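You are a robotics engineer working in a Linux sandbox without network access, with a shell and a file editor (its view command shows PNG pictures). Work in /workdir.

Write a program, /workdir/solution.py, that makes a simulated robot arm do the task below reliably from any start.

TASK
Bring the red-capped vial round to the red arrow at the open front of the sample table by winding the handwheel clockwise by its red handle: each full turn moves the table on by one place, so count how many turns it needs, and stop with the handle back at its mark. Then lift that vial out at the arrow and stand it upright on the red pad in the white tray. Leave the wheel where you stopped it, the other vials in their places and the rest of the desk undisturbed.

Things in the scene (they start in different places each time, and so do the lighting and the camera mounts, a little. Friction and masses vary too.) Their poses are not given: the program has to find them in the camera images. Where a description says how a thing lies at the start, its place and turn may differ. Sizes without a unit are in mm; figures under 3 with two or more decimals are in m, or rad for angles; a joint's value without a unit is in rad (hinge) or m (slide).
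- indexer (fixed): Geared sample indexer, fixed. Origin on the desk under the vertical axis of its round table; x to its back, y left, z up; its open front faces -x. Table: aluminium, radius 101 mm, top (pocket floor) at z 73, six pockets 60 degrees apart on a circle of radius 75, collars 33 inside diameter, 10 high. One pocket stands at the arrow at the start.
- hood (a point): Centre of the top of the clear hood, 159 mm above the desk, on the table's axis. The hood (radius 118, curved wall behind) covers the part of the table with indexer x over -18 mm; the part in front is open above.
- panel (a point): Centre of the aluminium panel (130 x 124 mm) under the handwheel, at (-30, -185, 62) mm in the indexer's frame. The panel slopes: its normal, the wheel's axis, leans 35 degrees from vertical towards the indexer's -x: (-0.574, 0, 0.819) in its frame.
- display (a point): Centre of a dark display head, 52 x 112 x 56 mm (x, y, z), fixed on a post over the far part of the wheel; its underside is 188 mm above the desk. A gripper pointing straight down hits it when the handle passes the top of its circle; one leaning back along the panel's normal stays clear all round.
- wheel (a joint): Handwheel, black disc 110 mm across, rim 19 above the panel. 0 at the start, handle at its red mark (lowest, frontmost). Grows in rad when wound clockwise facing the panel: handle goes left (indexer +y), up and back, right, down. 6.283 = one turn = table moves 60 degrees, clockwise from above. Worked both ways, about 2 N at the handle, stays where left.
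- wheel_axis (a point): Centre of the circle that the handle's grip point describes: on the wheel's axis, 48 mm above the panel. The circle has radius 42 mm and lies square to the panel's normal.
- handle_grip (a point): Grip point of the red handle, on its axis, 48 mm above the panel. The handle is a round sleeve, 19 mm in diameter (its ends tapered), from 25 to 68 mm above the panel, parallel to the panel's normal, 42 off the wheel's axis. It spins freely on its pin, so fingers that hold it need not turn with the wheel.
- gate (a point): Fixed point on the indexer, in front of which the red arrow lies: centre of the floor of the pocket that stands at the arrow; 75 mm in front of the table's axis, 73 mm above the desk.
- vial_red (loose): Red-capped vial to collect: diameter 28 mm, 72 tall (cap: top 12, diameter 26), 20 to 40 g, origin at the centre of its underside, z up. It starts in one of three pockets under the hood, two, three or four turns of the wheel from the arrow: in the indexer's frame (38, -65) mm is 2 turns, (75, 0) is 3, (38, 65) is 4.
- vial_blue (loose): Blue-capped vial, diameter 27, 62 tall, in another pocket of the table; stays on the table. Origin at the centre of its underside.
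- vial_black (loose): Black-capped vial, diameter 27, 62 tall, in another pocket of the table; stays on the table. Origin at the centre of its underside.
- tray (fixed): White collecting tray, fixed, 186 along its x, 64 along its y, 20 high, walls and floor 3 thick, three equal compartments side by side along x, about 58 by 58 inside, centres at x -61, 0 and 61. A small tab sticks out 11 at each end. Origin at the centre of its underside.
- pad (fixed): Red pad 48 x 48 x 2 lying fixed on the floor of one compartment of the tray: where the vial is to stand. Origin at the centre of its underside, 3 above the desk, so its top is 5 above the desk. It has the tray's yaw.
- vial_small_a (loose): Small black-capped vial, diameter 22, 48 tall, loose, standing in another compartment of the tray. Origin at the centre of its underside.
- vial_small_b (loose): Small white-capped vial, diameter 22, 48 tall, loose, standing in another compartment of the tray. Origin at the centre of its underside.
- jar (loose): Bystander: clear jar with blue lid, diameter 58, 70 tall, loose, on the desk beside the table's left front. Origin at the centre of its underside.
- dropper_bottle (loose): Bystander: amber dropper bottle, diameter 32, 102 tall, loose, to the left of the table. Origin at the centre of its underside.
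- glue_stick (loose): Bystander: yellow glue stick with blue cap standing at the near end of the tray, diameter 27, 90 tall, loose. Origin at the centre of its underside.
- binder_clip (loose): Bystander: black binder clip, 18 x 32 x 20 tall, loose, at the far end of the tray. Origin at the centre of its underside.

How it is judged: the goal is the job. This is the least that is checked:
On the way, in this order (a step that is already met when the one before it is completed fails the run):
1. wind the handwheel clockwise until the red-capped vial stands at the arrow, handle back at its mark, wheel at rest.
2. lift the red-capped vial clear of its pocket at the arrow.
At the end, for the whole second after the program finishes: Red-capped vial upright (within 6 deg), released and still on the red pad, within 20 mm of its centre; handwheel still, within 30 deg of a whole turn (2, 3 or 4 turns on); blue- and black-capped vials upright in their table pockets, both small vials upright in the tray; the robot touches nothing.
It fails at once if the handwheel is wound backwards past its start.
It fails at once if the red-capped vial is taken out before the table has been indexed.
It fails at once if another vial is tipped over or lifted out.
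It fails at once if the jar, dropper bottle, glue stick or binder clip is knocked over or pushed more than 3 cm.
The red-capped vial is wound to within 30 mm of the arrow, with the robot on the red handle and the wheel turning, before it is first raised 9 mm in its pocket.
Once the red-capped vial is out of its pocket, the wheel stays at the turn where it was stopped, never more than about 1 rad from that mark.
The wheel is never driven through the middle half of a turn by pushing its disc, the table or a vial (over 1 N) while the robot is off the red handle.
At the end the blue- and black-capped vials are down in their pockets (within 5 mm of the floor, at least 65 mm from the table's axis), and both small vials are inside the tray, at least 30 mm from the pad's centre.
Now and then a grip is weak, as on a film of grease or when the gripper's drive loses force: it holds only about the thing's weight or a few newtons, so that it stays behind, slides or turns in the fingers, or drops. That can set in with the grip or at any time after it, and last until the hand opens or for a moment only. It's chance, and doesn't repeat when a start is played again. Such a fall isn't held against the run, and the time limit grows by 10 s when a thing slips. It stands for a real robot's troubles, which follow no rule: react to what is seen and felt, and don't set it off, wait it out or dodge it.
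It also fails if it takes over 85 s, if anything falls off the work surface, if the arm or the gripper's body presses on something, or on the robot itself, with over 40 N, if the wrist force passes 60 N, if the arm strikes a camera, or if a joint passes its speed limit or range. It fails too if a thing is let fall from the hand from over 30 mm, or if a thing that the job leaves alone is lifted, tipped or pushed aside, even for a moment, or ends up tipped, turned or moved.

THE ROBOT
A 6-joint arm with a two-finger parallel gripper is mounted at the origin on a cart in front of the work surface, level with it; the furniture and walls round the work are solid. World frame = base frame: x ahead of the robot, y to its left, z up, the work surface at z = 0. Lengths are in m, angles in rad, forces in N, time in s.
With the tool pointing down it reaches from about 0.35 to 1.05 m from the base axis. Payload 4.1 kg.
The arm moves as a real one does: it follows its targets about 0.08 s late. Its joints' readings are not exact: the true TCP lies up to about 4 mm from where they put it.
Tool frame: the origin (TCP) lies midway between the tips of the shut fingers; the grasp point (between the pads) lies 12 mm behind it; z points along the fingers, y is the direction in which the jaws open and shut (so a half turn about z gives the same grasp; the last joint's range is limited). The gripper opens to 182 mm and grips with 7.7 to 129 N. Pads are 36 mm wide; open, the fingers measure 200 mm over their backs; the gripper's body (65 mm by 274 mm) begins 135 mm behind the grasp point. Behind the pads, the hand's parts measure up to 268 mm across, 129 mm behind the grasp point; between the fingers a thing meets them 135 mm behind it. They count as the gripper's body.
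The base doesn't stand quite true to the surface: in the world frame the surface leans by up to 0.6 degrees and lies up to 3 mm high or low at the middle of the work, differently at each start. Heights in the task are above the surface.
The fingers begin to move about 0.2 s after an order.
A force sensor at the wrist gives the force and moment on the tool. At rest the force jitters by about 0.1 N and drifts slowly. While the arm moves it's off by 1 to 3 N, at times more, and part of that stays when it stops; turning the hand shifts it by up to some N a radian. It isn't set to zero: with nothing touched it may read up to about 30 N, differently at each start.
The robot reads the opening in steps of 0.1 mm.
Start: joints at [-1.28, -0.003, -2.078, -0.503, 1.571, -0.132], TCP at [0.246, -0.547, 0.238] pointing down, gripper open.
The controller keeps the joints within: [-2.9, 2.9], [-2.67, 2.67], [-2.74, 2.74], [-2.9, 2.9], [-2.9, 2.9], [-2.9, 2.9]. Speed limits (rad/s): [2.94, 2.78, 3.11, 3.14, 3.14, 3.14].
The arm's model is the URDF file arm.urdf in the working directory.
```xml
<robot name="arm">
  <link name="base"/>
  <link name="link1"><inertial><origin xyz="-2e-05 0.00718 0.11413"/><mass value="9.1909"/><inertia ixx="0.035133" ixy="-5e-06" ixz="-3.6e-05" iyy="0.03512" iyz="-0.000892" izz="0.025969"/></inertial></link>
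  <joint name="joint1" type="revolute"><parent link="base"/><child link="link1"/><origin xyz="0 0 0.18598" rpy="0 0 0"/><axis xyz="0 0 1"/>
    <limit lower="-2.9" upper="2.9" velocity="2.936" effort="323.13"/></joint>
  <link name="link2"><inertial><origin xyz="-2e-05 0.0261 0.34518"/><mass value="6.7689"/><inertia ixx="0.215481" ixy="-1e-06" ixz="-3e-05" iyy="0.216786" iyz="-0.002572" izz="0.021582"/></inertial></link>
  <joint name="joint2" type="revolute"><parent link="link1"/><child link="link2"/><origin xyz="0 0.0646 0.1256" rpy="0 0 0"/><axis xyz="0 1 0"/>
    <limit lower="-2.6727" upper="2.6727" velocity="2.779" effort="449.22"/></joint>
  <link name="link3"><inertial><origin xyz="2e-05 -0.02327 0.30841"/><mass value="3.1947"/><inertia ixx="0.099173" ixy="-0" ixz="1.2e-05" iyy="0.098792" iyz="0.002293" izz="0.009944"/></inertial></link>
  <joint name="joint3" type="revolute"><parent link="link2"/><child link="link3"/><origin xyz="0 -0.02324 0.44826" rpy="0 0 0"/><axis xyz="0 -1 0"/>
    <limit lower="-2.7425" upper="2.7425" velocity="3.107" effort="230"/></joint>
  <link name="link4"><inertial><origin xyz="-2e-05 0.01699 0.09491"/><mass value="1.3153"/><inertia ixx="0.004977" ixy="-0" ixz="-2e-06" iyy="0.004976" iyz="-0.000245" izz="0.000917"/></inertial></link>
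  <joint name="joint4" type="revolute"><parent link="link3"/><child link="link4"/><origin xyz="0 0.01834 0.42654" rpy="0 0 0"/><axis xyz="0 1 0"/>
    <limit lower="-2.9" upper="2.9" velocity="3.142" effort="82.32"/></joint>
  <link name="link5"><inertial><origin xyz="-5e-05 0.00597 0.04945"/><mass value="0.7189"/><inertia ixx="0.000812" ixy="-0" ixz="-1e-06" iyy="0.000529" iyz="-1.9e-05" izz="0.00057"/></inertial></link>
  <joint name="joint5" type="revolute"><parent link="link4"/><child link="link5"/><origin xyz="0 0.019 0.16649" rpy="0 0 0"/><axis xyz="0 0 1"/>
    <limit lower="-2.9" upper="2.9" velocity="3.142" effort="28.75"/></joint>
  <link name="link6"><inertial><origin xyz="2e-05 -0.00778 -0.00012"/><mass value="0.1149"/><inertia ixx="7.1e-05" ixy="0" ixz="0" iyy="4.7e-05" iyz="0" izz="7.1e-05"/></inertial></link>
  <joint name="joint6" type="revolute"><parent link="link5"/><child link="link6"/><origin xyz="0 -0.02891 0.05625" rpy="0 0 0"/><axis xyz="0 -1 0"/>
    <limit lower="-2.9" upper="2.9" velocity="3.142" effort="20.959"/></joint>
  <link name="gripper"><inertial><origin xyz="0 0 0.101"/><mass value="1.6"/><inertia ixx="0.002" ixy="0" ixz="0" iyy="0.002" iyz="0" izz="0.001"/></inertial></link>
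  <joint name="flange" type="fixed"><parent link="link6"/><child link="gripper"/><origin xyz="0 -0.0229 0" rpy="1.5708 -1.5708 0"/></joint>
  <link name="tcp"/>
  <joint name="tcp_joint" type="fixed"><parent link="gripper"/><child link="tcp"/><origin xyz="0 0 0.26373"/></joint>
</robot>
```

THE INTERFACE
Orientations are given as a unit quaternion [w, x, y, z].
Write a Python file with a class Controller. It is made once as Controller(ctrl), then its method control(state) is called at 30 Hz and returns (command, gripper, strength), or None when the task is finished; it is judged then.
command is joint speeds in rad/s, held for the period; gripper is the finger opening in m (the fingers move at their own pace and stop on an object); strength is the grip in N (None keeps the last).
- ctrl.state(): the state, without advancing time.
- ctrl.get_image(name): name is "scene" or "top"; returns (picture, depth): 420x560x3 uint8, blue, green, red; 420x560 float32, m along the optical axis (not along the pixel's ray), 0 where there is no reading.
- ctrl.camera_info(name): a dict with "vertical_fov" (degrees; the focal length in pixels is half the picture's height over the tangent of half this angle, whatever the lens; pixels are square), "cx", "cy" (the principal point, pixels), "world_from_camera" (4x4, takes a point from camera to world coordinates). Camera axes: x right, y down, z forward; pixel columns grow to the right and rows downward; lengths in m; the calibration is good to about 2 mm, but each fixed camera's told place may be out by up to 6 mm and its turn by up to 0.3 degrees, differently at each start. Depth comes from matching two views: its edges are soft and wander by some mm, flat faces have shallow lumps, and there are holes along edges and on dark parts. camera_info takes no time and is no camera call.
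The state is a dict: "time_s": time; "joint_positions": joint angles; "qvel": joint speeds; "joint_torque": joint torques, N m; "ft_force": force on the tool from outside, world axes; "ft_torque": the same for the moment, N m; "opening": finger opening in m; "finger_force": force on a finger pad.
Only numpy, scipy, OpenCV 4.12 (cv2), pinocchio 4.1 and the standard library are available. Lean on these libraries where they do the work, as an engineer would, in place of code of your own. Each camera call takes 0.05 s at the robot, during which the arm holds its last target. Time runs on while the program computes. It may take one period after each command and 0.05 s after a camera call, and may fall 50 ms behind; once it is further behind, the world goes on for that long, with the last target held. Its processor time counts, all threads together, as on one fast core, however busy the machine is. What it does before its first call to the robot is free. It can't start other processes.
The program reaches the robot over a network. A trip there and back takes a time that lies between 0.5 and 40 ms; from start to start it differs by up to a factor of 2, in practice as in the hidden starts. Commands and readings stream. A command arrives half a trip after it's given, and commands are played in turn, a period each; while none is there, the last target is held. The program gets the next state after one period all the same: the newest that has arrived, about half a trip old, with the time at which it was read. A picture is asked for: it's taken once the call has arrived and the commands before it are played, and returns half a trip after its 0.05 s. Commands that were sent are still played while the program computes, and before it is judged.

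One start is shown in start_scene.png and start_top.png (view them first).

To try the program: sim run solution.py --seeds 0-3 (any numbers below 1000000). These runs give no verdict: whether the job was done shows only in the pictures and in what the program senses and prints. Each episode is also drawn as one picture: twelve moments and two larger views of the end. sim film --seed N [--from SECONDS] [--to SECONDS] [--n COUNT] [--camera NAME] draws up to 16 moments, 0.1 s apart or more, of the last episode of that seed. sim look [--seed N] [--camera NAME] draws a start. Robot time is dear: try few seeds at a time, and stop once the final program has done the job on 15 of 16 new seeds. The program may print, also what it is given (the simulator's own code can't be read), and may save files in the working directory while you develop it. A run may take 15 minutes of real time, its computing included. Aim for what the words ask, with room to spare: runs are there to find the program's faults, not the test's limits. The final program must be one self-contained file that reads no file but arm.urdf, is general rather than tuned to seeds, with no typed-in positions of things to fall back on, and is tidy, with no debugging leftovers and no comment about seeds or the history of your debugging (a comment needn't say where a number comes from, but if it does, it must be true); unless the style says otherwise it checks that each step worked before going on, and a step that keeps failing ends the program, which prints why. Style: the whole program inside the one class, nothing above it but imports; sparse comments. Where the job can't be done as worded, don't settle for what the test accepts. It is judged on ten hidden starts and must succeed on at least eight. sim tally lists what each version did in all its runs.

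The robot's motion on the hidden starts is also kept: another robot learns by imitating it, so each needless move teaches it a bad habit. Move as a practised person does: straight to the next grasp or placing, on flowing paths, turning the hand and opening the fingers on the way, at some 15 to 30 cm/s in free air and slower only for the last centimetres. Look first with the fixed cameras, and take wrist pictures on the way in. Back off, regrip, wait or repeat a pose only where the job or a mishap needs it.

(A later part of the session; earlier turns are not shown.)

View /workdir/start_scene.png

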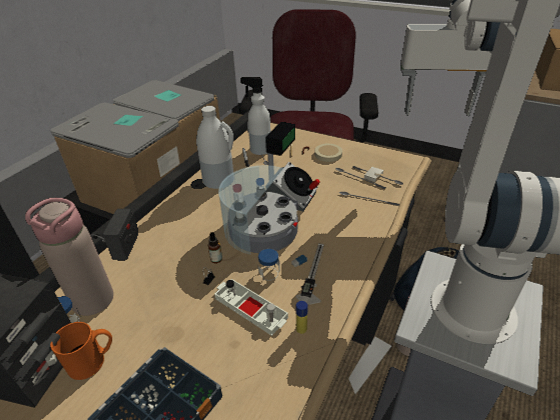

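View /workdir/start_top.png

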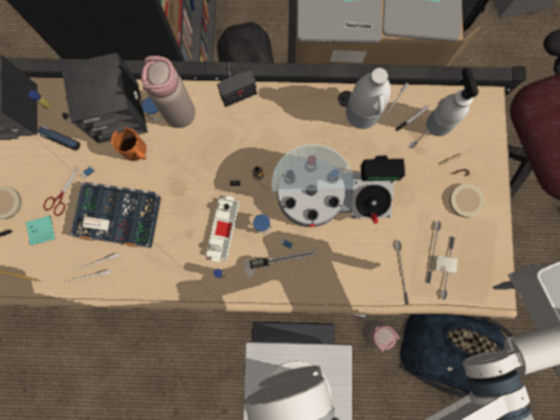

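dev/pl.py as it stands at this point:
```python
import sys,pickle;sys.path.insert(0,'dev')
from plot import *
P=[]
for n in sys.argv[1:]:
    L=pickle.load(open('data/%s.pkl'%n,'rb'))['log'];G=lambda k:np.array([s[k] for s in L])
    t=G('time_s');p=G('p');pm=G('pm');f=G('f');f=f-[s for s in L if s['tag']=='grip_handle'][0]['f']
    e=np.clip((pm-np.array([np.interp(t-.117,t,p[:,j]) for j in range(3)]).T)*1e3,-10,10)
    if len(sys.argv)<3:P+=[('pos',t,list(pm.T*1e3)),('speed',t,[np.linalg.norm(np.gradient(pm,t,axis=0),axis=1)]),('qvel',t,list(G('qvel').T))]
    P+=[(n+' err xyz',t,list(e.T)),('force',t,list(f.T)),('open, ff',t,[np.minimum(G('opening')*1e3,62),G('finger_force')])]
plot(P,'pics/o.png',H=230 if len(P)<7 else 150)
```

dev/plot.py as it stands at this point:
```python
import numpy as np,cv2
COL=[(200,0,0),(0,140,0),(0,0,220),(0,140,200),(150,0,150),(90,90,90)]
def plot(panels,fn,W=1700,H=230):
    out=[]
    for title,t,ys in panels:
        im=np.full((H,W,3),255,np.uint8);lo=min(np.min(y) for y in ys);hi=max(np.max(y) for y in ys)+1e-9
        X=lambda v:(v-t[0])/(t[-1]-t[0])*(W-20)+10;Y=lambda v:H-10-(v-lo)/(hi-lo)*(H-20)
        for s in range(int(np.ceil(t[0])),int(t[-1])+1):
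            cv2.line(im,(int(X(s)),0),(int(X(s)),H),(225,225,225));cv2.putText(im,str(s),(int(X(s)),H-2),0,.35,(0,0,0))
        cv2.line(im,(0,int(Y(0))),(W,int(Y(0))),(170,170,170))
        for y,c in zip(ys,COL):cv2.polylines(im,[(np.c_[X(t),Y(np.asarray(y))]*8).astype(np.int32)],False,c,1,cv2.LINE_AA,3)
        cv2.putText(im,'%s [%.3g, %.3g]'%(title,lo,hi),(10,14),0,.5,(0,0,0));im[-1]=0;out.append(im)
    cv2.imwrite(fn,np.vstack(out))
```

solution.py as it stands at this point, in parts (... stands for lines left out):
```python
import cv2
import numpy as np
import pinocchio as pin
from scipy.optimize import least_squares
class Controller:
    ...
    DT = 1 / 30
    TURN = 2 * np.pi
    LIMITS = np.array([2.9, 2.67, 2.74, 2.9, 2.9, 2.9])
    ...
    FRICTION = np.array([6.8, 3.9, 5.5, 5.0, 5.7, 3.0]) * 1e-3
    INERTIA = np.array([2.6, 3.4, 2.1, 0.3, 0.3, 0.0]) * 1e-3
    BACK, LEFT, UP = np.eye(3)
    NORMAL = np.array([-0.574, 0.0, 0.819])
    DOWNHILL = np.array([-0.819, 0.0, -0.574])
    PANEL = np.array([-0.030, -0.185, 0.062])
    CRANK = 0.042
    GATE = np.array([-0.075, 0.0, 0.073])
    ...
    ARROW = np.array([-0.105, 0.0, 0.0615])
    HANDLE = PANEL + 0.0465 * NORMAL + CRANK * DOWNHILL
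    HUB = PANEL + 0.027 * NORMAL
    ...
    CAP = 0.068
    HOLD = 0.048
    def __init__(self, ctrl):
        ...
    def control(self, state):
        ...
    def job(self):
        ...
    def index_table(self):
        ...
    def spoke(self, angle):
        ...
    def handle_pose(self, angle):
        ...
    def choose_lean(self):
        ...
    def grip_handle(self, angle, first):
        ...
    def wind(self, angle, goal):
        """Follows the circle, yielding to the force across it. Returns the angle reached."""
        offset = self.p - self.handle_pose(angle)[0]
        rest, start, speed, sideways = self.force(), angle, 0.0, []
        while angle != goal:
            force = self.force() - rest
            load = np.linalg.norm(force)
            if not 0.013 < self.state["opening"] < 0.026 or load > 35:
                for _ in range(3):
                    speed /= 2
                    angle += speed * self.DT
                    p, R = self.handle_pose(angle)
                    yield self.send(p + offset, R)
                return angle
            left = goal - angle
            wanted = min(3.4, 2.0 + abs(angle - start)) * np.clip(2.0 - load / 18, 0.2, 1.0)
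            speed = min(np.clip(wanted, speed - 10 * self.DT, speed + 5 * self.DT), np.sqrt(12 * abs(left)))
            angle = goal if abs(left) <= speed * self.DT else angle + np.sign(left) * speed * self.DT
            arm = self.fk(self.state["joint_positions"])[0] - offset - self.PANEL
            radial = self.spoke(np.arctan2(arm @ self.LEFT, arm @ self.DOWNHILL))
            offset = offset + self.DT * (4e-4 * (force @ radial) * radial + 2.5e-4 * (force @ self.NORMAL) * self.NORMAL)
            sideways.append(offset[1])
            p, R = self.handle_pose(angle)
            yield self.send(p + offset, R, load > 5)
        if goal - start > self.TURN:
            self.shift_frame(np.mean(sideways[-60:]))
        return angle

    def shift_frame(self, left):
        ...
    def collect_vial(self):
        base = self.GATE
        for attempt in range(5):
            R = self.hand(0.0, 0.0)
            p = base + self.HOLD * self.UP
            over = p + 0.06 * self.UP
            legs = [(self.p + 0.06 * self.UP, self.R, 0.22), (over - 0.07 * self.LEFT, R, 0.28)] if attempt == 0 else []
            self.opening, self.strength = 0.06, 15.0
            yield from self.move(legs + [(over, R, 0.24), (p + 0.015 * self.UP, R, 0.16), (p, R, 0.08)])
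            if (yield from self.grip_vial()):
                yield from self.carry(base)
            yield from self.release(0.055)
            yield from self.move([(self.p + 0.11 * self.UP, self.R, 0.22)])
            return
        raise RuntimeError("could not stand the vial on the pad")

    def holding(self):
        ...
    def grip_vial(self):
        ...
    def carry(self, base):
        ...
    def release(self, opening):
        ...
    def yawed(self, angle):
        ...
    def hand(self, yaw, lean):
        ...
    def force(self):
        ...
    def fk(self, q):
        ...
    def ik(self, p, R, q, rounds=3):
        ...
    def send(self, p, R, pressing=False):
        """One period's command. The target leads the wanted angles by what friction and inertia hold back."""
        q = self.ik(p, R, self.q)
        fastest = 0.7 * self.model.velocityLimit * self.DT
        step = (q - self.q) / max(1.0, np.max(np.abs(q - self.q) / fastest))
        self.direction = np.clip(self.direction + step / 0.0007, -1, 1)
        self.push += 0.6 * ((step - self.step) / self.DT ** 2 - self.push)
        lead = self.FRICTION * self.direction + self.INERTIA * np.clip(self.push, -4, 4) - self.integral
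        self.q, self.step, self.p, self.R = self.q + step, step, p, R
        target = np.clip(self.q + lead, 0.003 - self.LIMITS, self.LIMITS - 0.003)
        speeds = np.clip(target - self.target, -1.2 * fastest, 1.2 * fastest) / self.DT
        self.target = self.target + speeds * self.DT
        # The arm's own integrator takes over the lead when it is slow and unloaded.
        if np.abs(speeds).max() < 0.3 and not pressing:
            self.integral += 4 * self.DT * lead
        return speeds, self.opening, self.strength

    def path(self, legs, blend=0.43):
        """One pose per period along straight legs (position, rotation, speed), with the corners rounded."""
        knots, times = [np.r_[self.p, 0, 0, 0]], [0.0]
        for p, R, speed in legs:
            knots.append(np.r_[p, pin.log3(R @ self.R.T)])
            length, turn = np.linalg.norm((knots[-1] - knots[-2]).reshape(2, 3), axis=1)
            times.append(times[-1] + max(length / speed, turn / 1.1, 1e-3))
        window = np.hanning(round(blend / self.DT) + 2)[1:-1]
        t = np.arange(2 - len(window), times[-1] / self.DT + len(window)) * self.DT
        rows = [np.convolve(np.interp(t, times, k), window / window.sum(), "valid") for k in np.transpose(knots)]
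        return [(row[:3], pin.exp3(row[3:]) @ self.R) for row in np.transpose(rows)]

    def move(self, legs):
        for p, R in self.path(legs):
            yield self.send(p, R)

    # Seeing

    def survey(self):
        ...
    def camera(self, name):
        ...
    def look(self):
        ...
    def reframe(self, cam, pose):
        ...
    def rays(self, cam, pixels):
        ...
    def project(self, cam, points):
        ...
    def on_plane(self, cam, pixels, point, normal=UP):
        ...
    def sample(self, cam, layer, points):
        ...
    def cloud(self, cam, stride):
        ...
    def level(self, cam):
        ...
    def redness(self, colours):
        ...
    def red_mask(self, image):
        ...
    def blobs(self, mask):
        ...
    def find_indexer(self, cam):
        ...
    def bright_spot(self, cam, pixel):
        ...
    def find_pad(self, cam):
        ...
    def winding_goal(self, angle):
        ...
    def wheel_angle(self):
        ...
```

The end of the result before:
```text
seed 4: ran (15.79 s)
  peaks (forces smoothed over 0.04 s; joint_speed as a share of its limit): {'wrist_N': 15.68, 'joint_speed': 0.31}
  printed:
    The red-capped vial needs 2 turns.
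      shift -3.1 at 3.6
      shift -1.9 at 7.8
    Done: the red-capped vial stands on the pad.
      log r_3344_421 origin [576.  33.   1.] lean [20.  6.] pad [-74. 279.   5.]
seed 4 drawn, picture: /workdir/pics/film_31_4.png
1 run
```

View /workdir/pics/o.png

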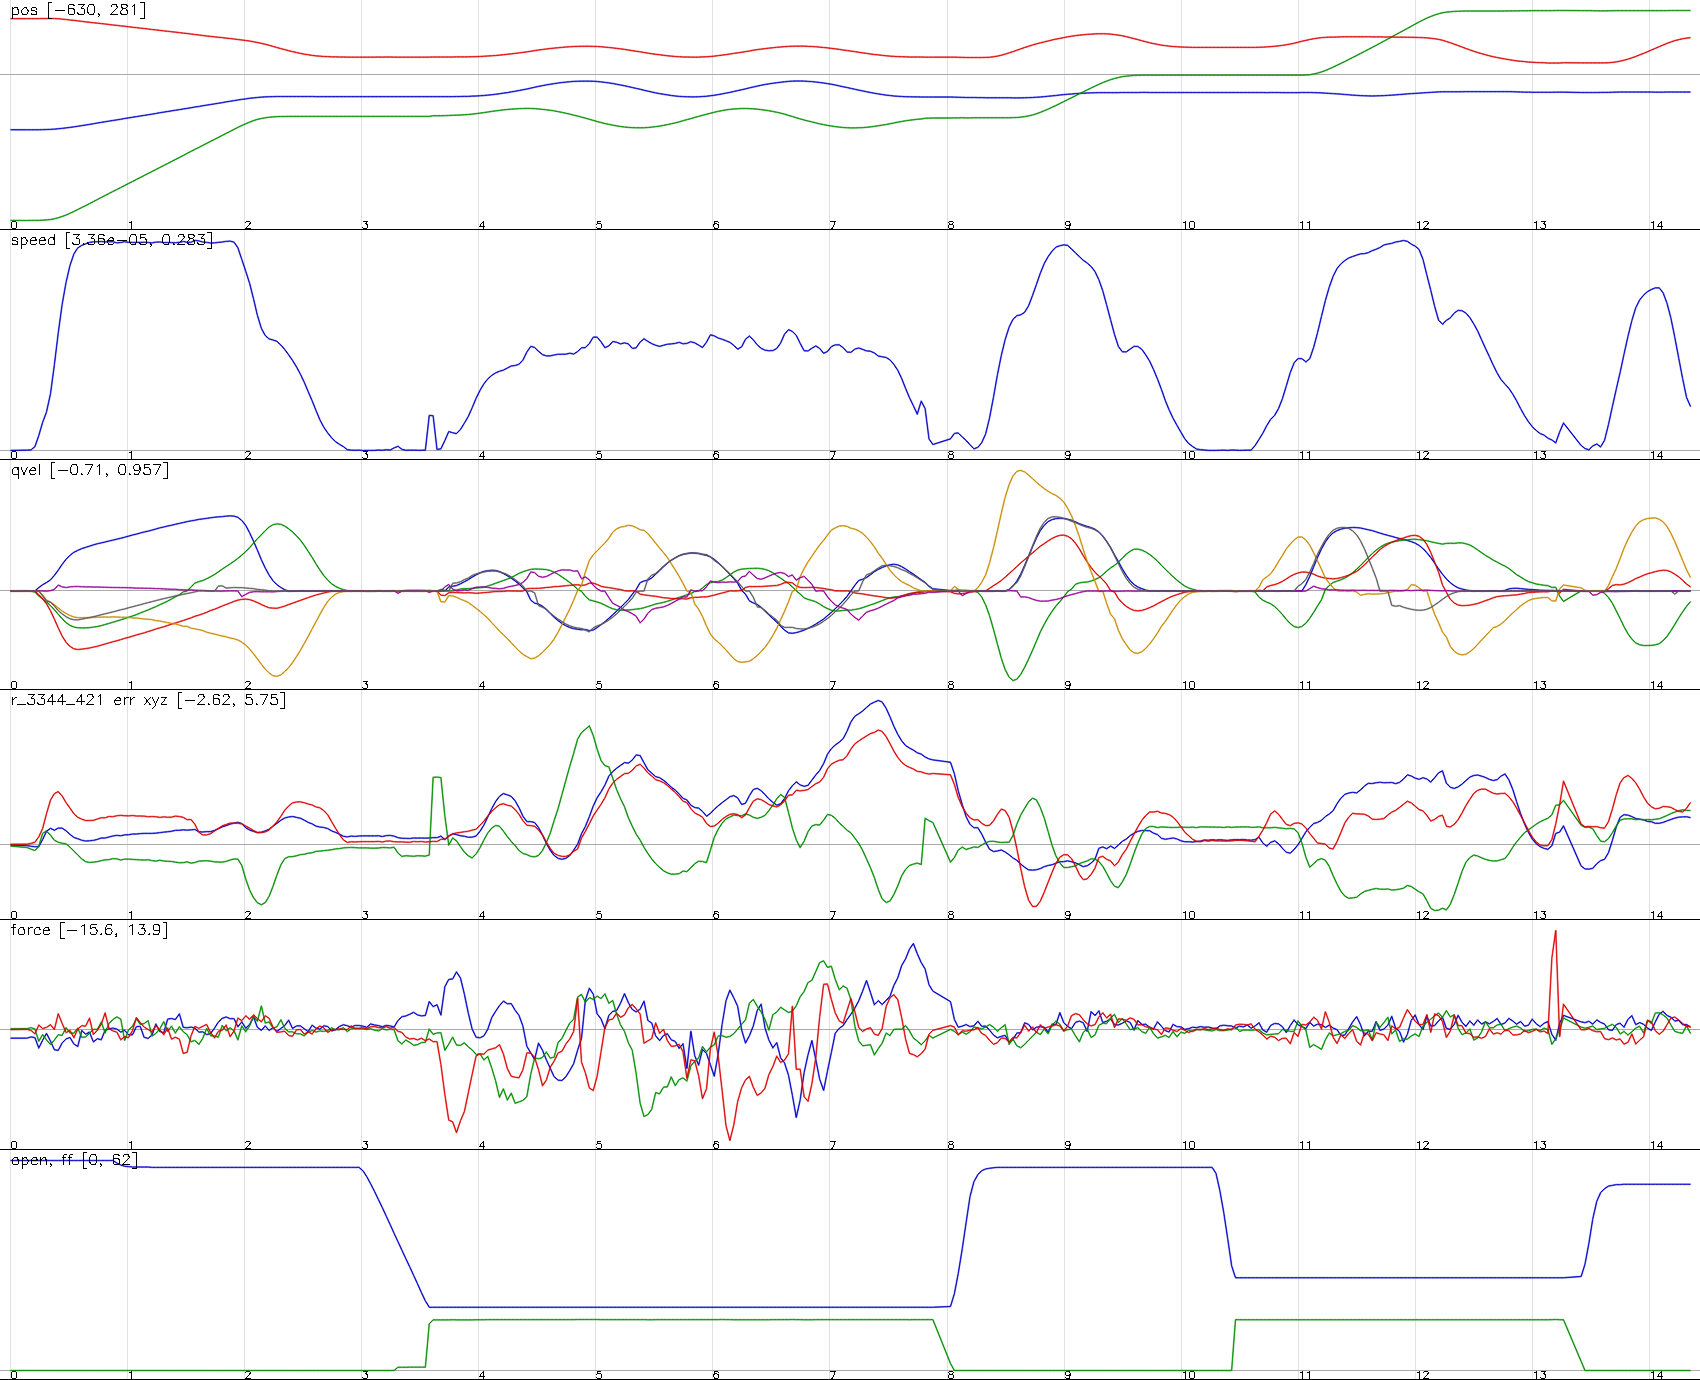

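```bash
cd /workdir; sim run dev/w.py --seeds 0-3 | tee /tmp/o; python3 dev/pl.py $(grep -o 'r_[0-9_]*[0-9]' /tmp/o)
```

View /workdir/pics/o.png

```text
seed 0: ran (18.12 s)
  peaks (forces smoothed over 0.04 s; joint_speed as a share of its limit): {'wrist_N': 23.86, 'joint_speed': 0.67}
  printed:
    The red-capped vial needs 3 turns.
      shift -1.6 at 3.2
      shift 4.6 at 9.3
    Done: the red-capped vial stands on the pad.
      log r_3242_492 origin [ 626. -109.    0.] lean [24. 24.] pad [-301.  415.    5.]
seed 1: ran (16.19 s)
  peaks (forces smoothed over 0.04 s; joint_speed as a share of its limit): {'wrist_N': 28.39, 'joint_speed': 0.64}
  printed:
    The red-capped vial needs 2 turns.
      shift -6.7 at 3.8
      shift 4.4 at 8.1
    Done: the red-capped vial stands on the pad.
      log r_3357_434 origin [621.  90.  -2.] lean [24. 24.] pad [-23. 295.   5.]
seed 2: ran (17.82 s)
  peaks (forces smoothed over 0.04 s; joint_speed as a share of its limit): {'wrist_N': 22.47, 'joint_speed': 0.7}
  printed:
    The red-capped vial needs 3 turns.
      shift -7.9 at 3.4
      shift -0.4 at 9.4
    Done: the red-capped vial stands on the pad.
      log r_3074_483 origin [614. -61.  -0.] lean [24. 24.] pad [-47. 388.   5.]
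seed 3: ran (19.68 s)
  peaks (forces smoothed over 0.04 s; joint_speed as a share of its limit): {'wrist_N': 23.1, 'joint_speed': 0.49}
  printed:
    The red-capped vial needs 4 turns.
      shift -1.6 at 3.7
      shift 5.6 at 11.7
    Done: the red-capped vial stands on the pad.
      log r_3107_539 origin [616.  55.   2.] lean [24. 15.] pad [-184.  257.    5.]
seed 0 drawn, picture: /workdir/pics/film_35_0.png
seed 1 drawn, picture: /workdir/pics/film_35_1.png
seed 2 drawn, picture: /workdir/pics/film_35_2.png
seed 3 drawn, picture: /workdir/pics/film_35_3.png
4 run
```

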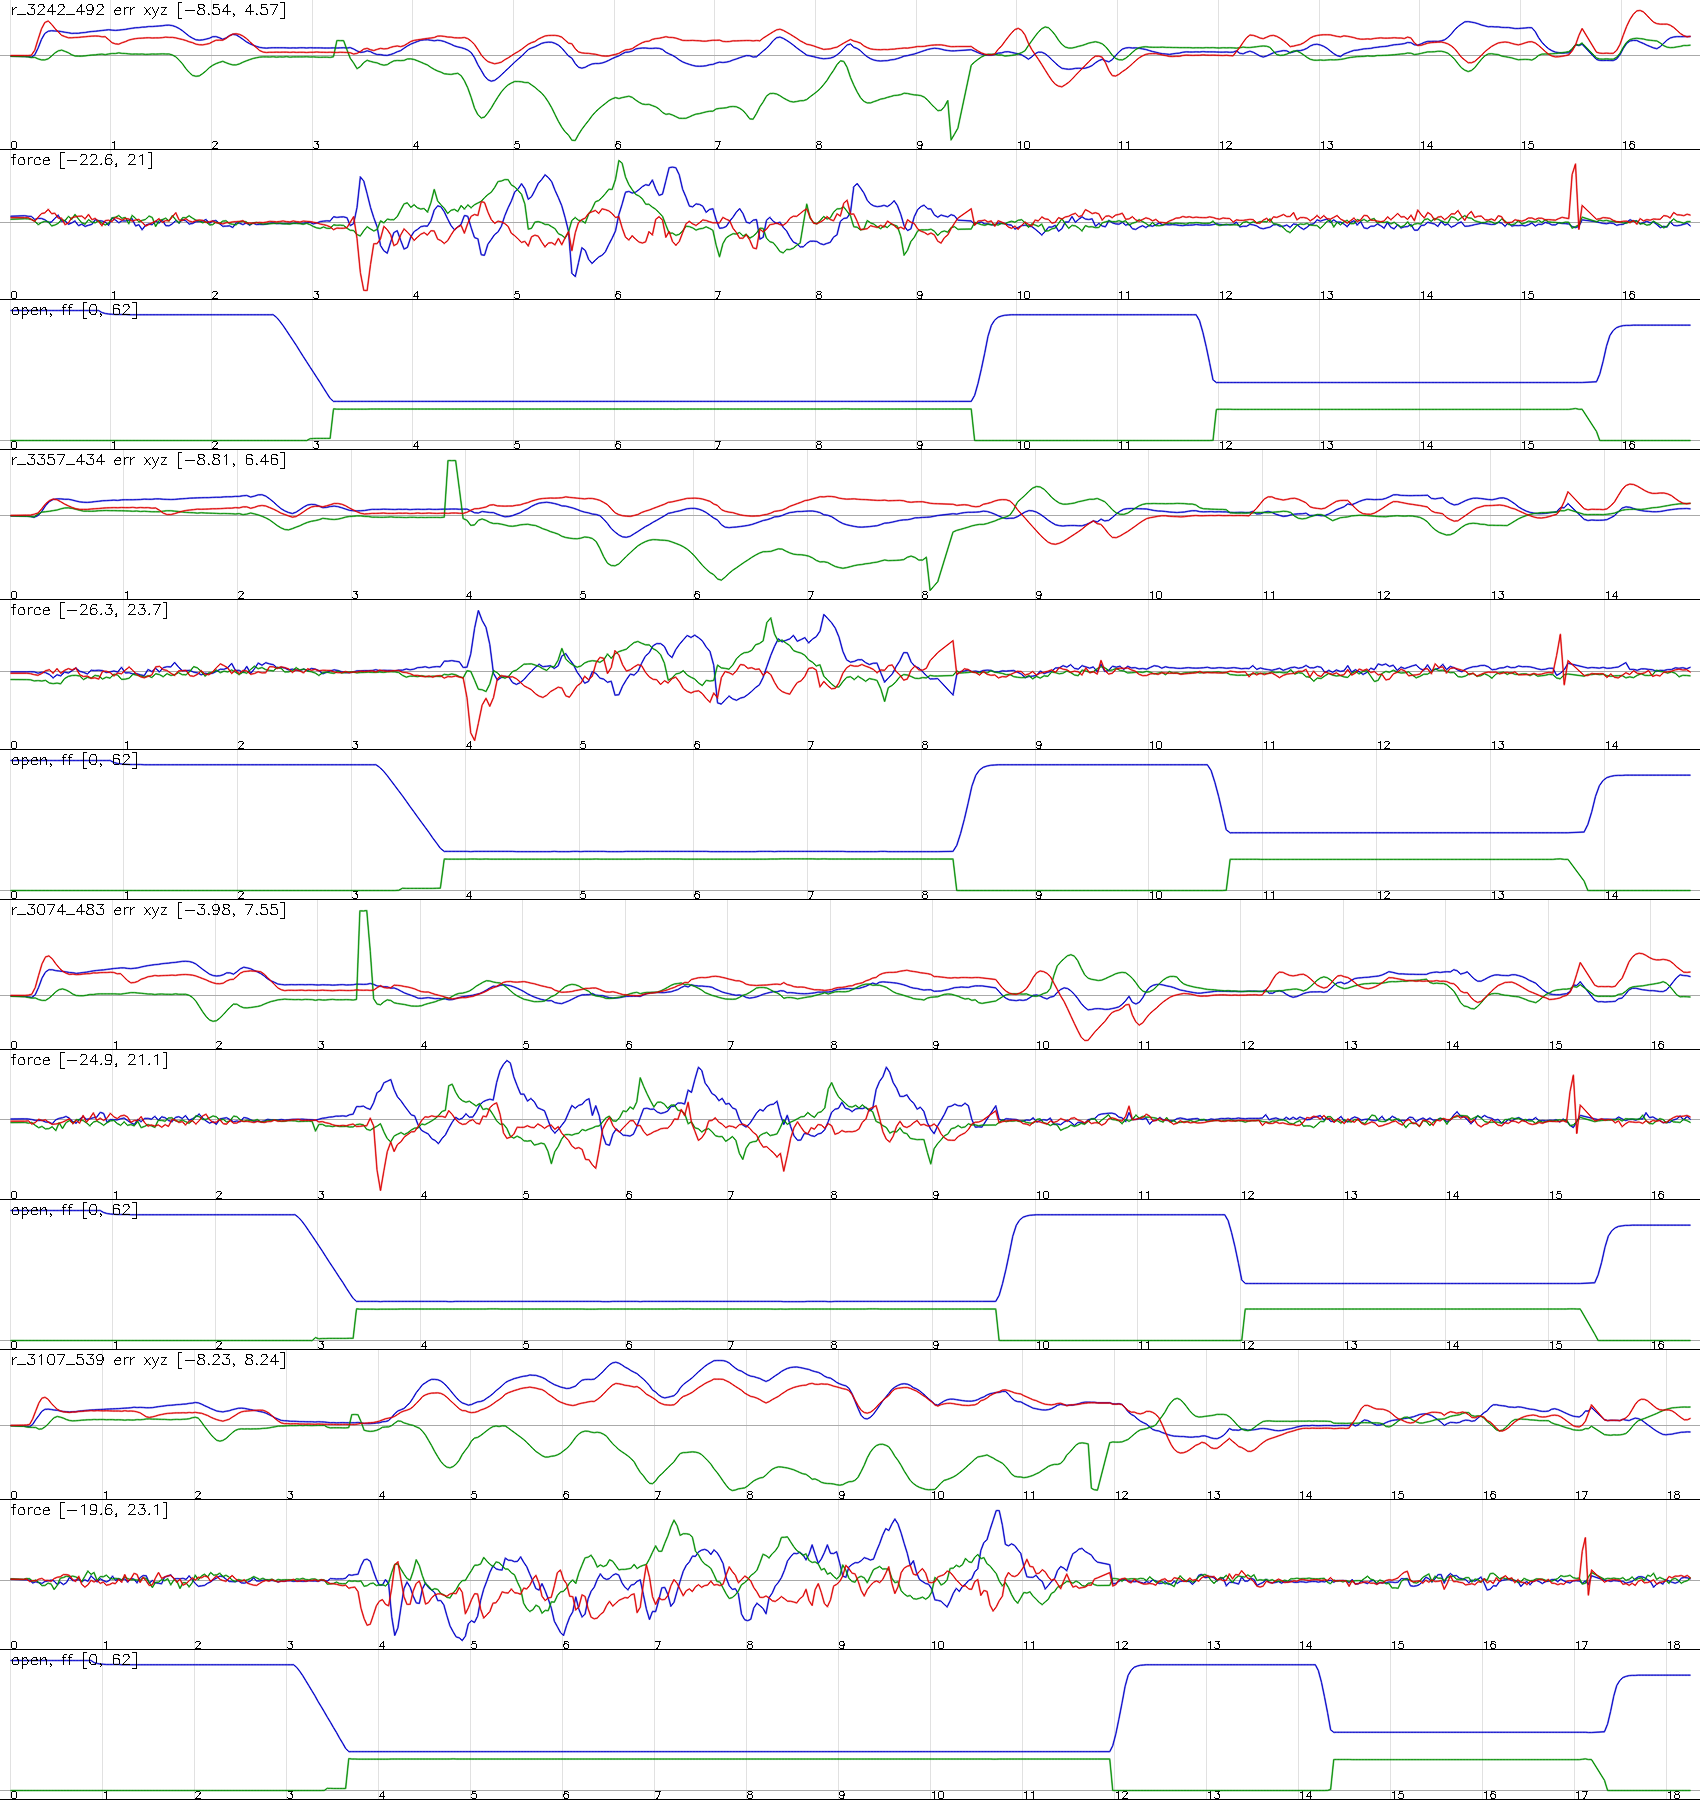

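```bash
cd /workdir; cat > dev/an.py <<'E'
import sys,pickle;sys.path.insert(0,'dev')
from plot import *
from scipy.optimize import least_squares
np.set_printoptions(precision=1,suppress=True,linewidth=200)
n=np.array([-.574,0,.819]);d=np.array([-.819,0,-.574]);PAN=np.array([-.03,-.185,.062])
for k,nm in enumerate(sys.argv[1:]):
    L=pickle.load(open('data/%s.pkl'%nm,'rb'))['log'];G=lambda k:np.array([s[k] for s in L])
    w=G('tag')=='wind';pm=(G('pm')[w]-PAN)@np.c_[d,[0,1,0],n]*1e3
    out=[]
    for a in (pm[10:70],pm[-70:-10]):
        s=least_squares(lambda x:np.hypot(a[:,0]-x[0],a[:,1]-x[1])-x[2],[0,0,42]);out+=[s.x,round(s.fun.std(),2),round((a[:,1].max()+a[:,1].min())/2,1),a[:,2].mean().round(1)]
    v=abs(G('qvel'));i=np.unravel_index(v.argmax(),v.shape);print(nm,*out,'end',pm[-1],'maxv',L[i[0]]['tag'],L[i[0]]['time_s'],i[1],v.max())
    if k==0:
        t=G('time_s');qc=G('qc');e=G('joint_positions')-np.array([np.interp(t-.085,t,qc[:,j]) for j in range(6)]).T;m=(t>2.5)&(t<8);f=G('f');f-=f[G('tag')=='grip_handle'][0]
        plot([('j%d err,v'%(j+1),t[m],[e[m,j]*1e3,np.gradient(qc[:,j],t)[m]*20,G('qvel')[m,j]*20]) for j in range(5)]+[('f d,l,n',t[m],list((f[m]@np.c_[d,[0,1,0],n]).T))],'pics/o.png')
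E
python3 dev/an.py r_3074_483 r_3242_492 r_3357_434 r_3107_539 r_3344_421
```

View /workdir/pics/o.png

```text
r_3074_483 [ 1.6 -0.3 41.9] 0.08 -0.3 50.1 [ 1.6 -0.4 41.9] 0.08 -0.4 50.2 end [43.4 -4.5 50.1] maxv move:collect_vial 10.475 3 2.1929417084345606
r_3242_492 [-0.1 -0.  42.1] 0.07 -0.0 50.3 [-0.   0.4 42. ] 0.1 0.4 50.3 end [41.9 -2.6 50.2] maxv move:collect_vial 10.375 3 2.093019872875518
r_3357_434 [ 1.6 -1.2 42.1] 0.07 -1.2 50.3 [ 1.9 -1.1 41.9] 0.1 -1.1 50.4 end [43.7 -3.5 50.4] maxv move:collect_vial 9.1417 3 2.0054890002388106
r_3107_539 [ 0.2 -0.9 42. ] 0.11 -0.9 50.2 [ 1.  -0.9 41.9] 0.1 -0.9 51.0 end [42.7  0.3 50.8] maxv move:collect_vial 12.7417 3 1.5469786559541387
r_3344_421 [ 1.1 -0.8 42. ] 0.15 -0.8 49.8 [ 0.8 -1.1 42. ] 0.09 -1.1 50.1 end [42.6 -4.5 50.7] maxv move:collect_vial 8.625 3 0.9573063329276548
```

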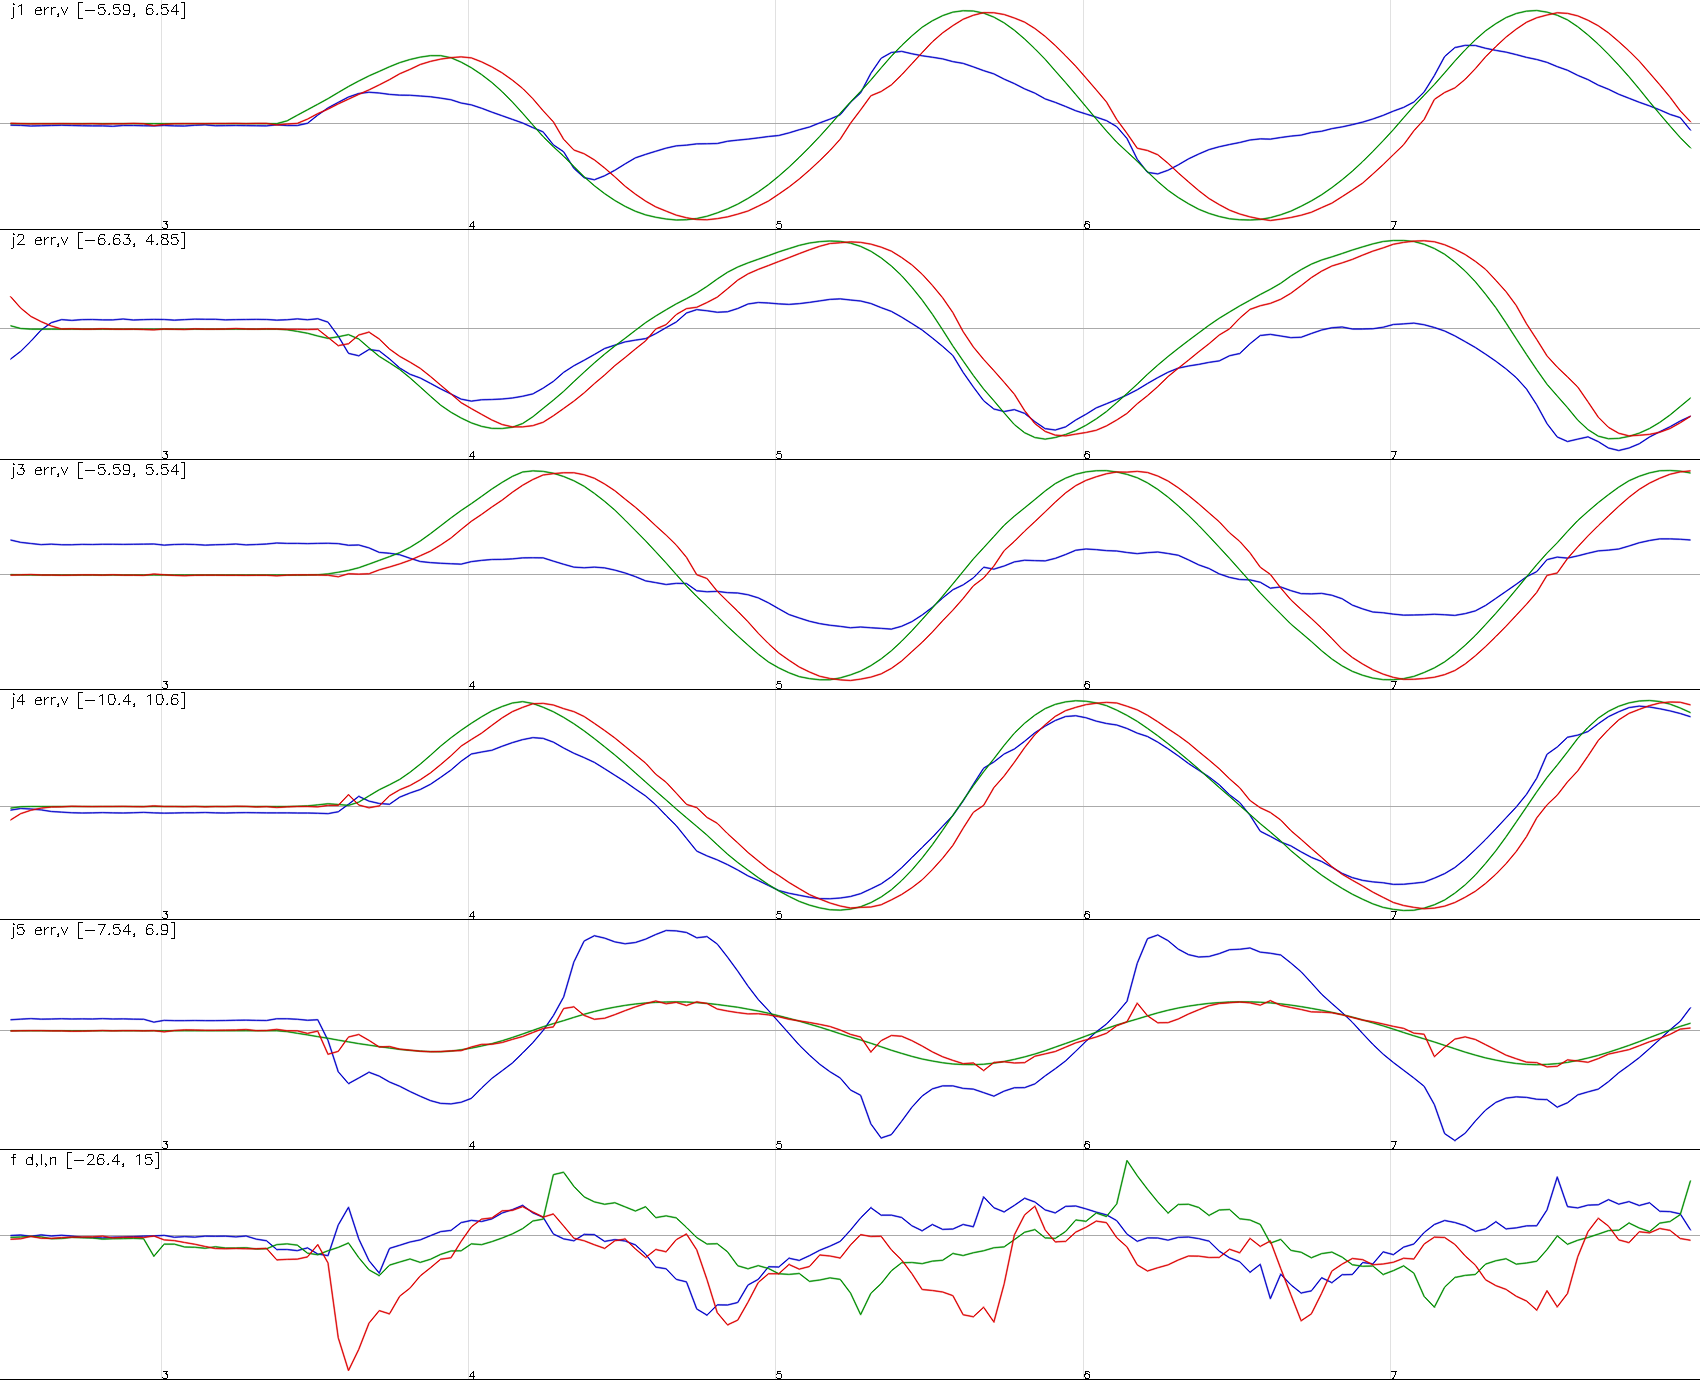

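```bash
cd /workdir; python3 - <<'E'
s=open('solution.py').read()
s=s.replace("lead = self.FRICTION * self.direction","lead = 0.8 * self.FRICTION * self.direction")
s=s.replace("            sideways.append(offset[1])\n","            sideways.append(arm[1] + offset[1])\n")
s=s.replace("self.shift_frame(np.mean(sideways[-60:]))","self.shift_frame((max(sideways[-90:]) + min(sideways[-90:])) / 2)")
s=s.replace("if goal - start > self.TURN:","if goal - start > 1.5 * self.TURN:")
a=s.index('    def path(self');b=s.index('    def move(self')
s=s[:a]+'''    def path(self, legs):
        """One pose per period along legs (end, rotation, speed), corners rounded. Rotation None: turning on the way."""
        points = np.array([self.p] + [p for p, _, _ in legs])
        lengths = np.linalg.norm(np.diff(points, axis=0), axis=1) + 1e-4
        along = np.r_[0, np.cumsum(lengths)]
        keys = [0] + [i + 1 for i, leg in enumerate(legs) if leg[1] is not None]
        turns = [np.zeros(3)] + [pin.log3(legs[i - 1][1] @ self.R.T) for i in keys[1:]]
        turns = np.transpose([np.interp(along, along[keys], part) for part in np.transpose(turns)])
        spans = np.maximum(lengths / [speed for _, _, speed in legs], np.linalg.norm(np.diff(turns, axis=0), axis=1) / 1.1)
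        times = np.r_[0, np.cumsum(spans)]
        window = np.hanning(15)[1:-1]
        t = np.arange(2 - len(window), times[-1] / self.DT + len(window)) * self.DT
        rows = [np.convolve(np.interp(t, times, part), window / window.sum(), "valid") for part in np.c_[points, turns].T]
        return [(row[:3], pin.exp3(row[3:]) @ self.R) for row in np.transpose(rows)]

'''+s[b:]
s=s.replace("[(self.p + 0.06 * self.UP, self.R, 0.22), (over - 0.07 * self.LEFT, R, 0.28)]","[(self.p + 0.05 * self.UP, None, 0.2), (over - 0.07 * self.LEFT, None, 0.28)]")
open('solution.py','w').write(s)
E
cat > dev/drop_tail.py <<'E'

Logged = Controller
class Controller(Logged):
    def carry(self, base):
        k = round(self.ctrl.camera_info('top')['world_from_camera'][0][3]*1e4)
        frac = {3357:0.25, 3344:0.42}.get(k, 0.62)
        g = super().carry(base); n=0
        for c in g:
            n+=1
            if n > frac*80-6: self.opening=0.034; c=(c[0],0.034,c[2])
            yield c
        yield from self.move([(self.p+0.08*self.UP,self.R,0.2)])
        self.look()
        yield from self.move([(np.array([-0.12,-0.185,0.23]),self.hand(0,0),0.28)])
        self.look()
        raise RuntimeError('test')
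E
cat solution.py dev/wrap_tail.py dev/drop_tail.py > dev/w.py; sim run dev/w.py --seeds 1,4,10 | tee /tmp/o; python3 dev/an.py $(grep -o 'r_[0-9_]*[0-9]' /tmp/o)
cat > dev/sh.py <<'E'
import sys,pickle,cv2,numpy as np
rows=[]
for nm in sys.argv[1:]:
    D=pickle.load(open('data/%s.pkl'%nm,'rb'));S=D['shots'];r=[]
    for c,(x0,y0) in enumerate(((160,140),(190,180))):
        cr=lambda a:cv2.resize(a[y0:y0+160,x0:x0+160],None,fx=3,fy=3,interpolation=cv2.INTER_CUBIC)
        d0,d1=S[0][1][c][1],S[-1][1][c][1];z=cv2.applyColorMap(np.clip((d0-d1+.01)/.06*255,0,255).astype(np.uint8),cv2.COLORMAP_TURBO);z[(d0==0)|(d1==0)]=0
        r+=[cr(S[-1][1][c][0]),cr(z)]
    rows.append(np.hstack(r))
cv2.imwrite('pics/s.png',np.vstack(rows))
E
python3 dev/sh.py $(grep -o 'r_[0-9_]*[0-9]' /tmp/o)
```

View /workdir/pics/s.png

```text
seed 1: ran (15.26 s)
  peaks (forces smoothed over 0.04 s; joint_speed as a share of its limit): {'wrist_N': 23.64, 'joint_speed': 0.44}
  printed:
    The red-capped vial needs 2 turns.
      shift -6.7 at 3.9
      shift -1.0 at 8.1
    Stopped: test
      log r_3357_403 origin [622.  85.  -2.] lean [24. 24.] pad [-23. 295.   5.]
seed 4: ran (15.87 s)
  peaks (forces smoothed over 0.04 s; joint_speed as a share of its limit): {'wrist_N': 17.03, 'joint_speed': 0.31}
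  printed:
    The red-capped vial needs 2 turns.
      shift -3.1 at 3.6
      shift -1.2 at 7.8
    Stopped: test
      log r_3344_420 origin [576.  33.   1.] lean [20.  6.] pad [-74. 279.   5.]
seed 10: ran (18.64 s)
  peaks (forces smoothed over 0.04 s; joint_speed as a share of its limit): {'wrist_N': 28.92, 'joint_speed': 0.49}
  printed:
    The red-capped vial needs 3 turns.
      shift -7.9 at 3.5
      shift 0.1 at 9.6
    Stopped: test
      log r_3230_504 origin [614. -29.   1.] lean [24. 21.] pad [-180.  341.    5.]
seed 1 drawn, picture: /workdir/pics/film_38_1.png
seed 4 drawn, picture: /workdir/pics/film_38_4.png
seed 10 drawn, picture: /workdir/pics/film_38_10.png
3 run
r_3357_403 [ 1.9 -1.  42.1] 0.11 -1.0 50.1 [ 2.  -0.9 41.9] 0.12 -0.9 50.2 end [43.8 -4.2 50. ] maxv move:collect_vial 8.875 3 1.3668417700979134
r_3344_420 [ 0.7 -0.9 42. ] 0.21 -0.9 49.9 [ 0.4 -1.2 41.9] 0.09 -1.3 50.5 end [42.3 -3.8 51.1] maxv move:collect_vial 8.5917 3 0.9754909133125804
r_3230_504 [ 1.7  0.  42. ] 0.06 -0.0 50.4 [ 1.5  0.1 41.9] 0.1 0.2 50.6 end [43.7  0.2 50.4] maxv move:collect_vial 10.4167 3 1.5384149902851236
```

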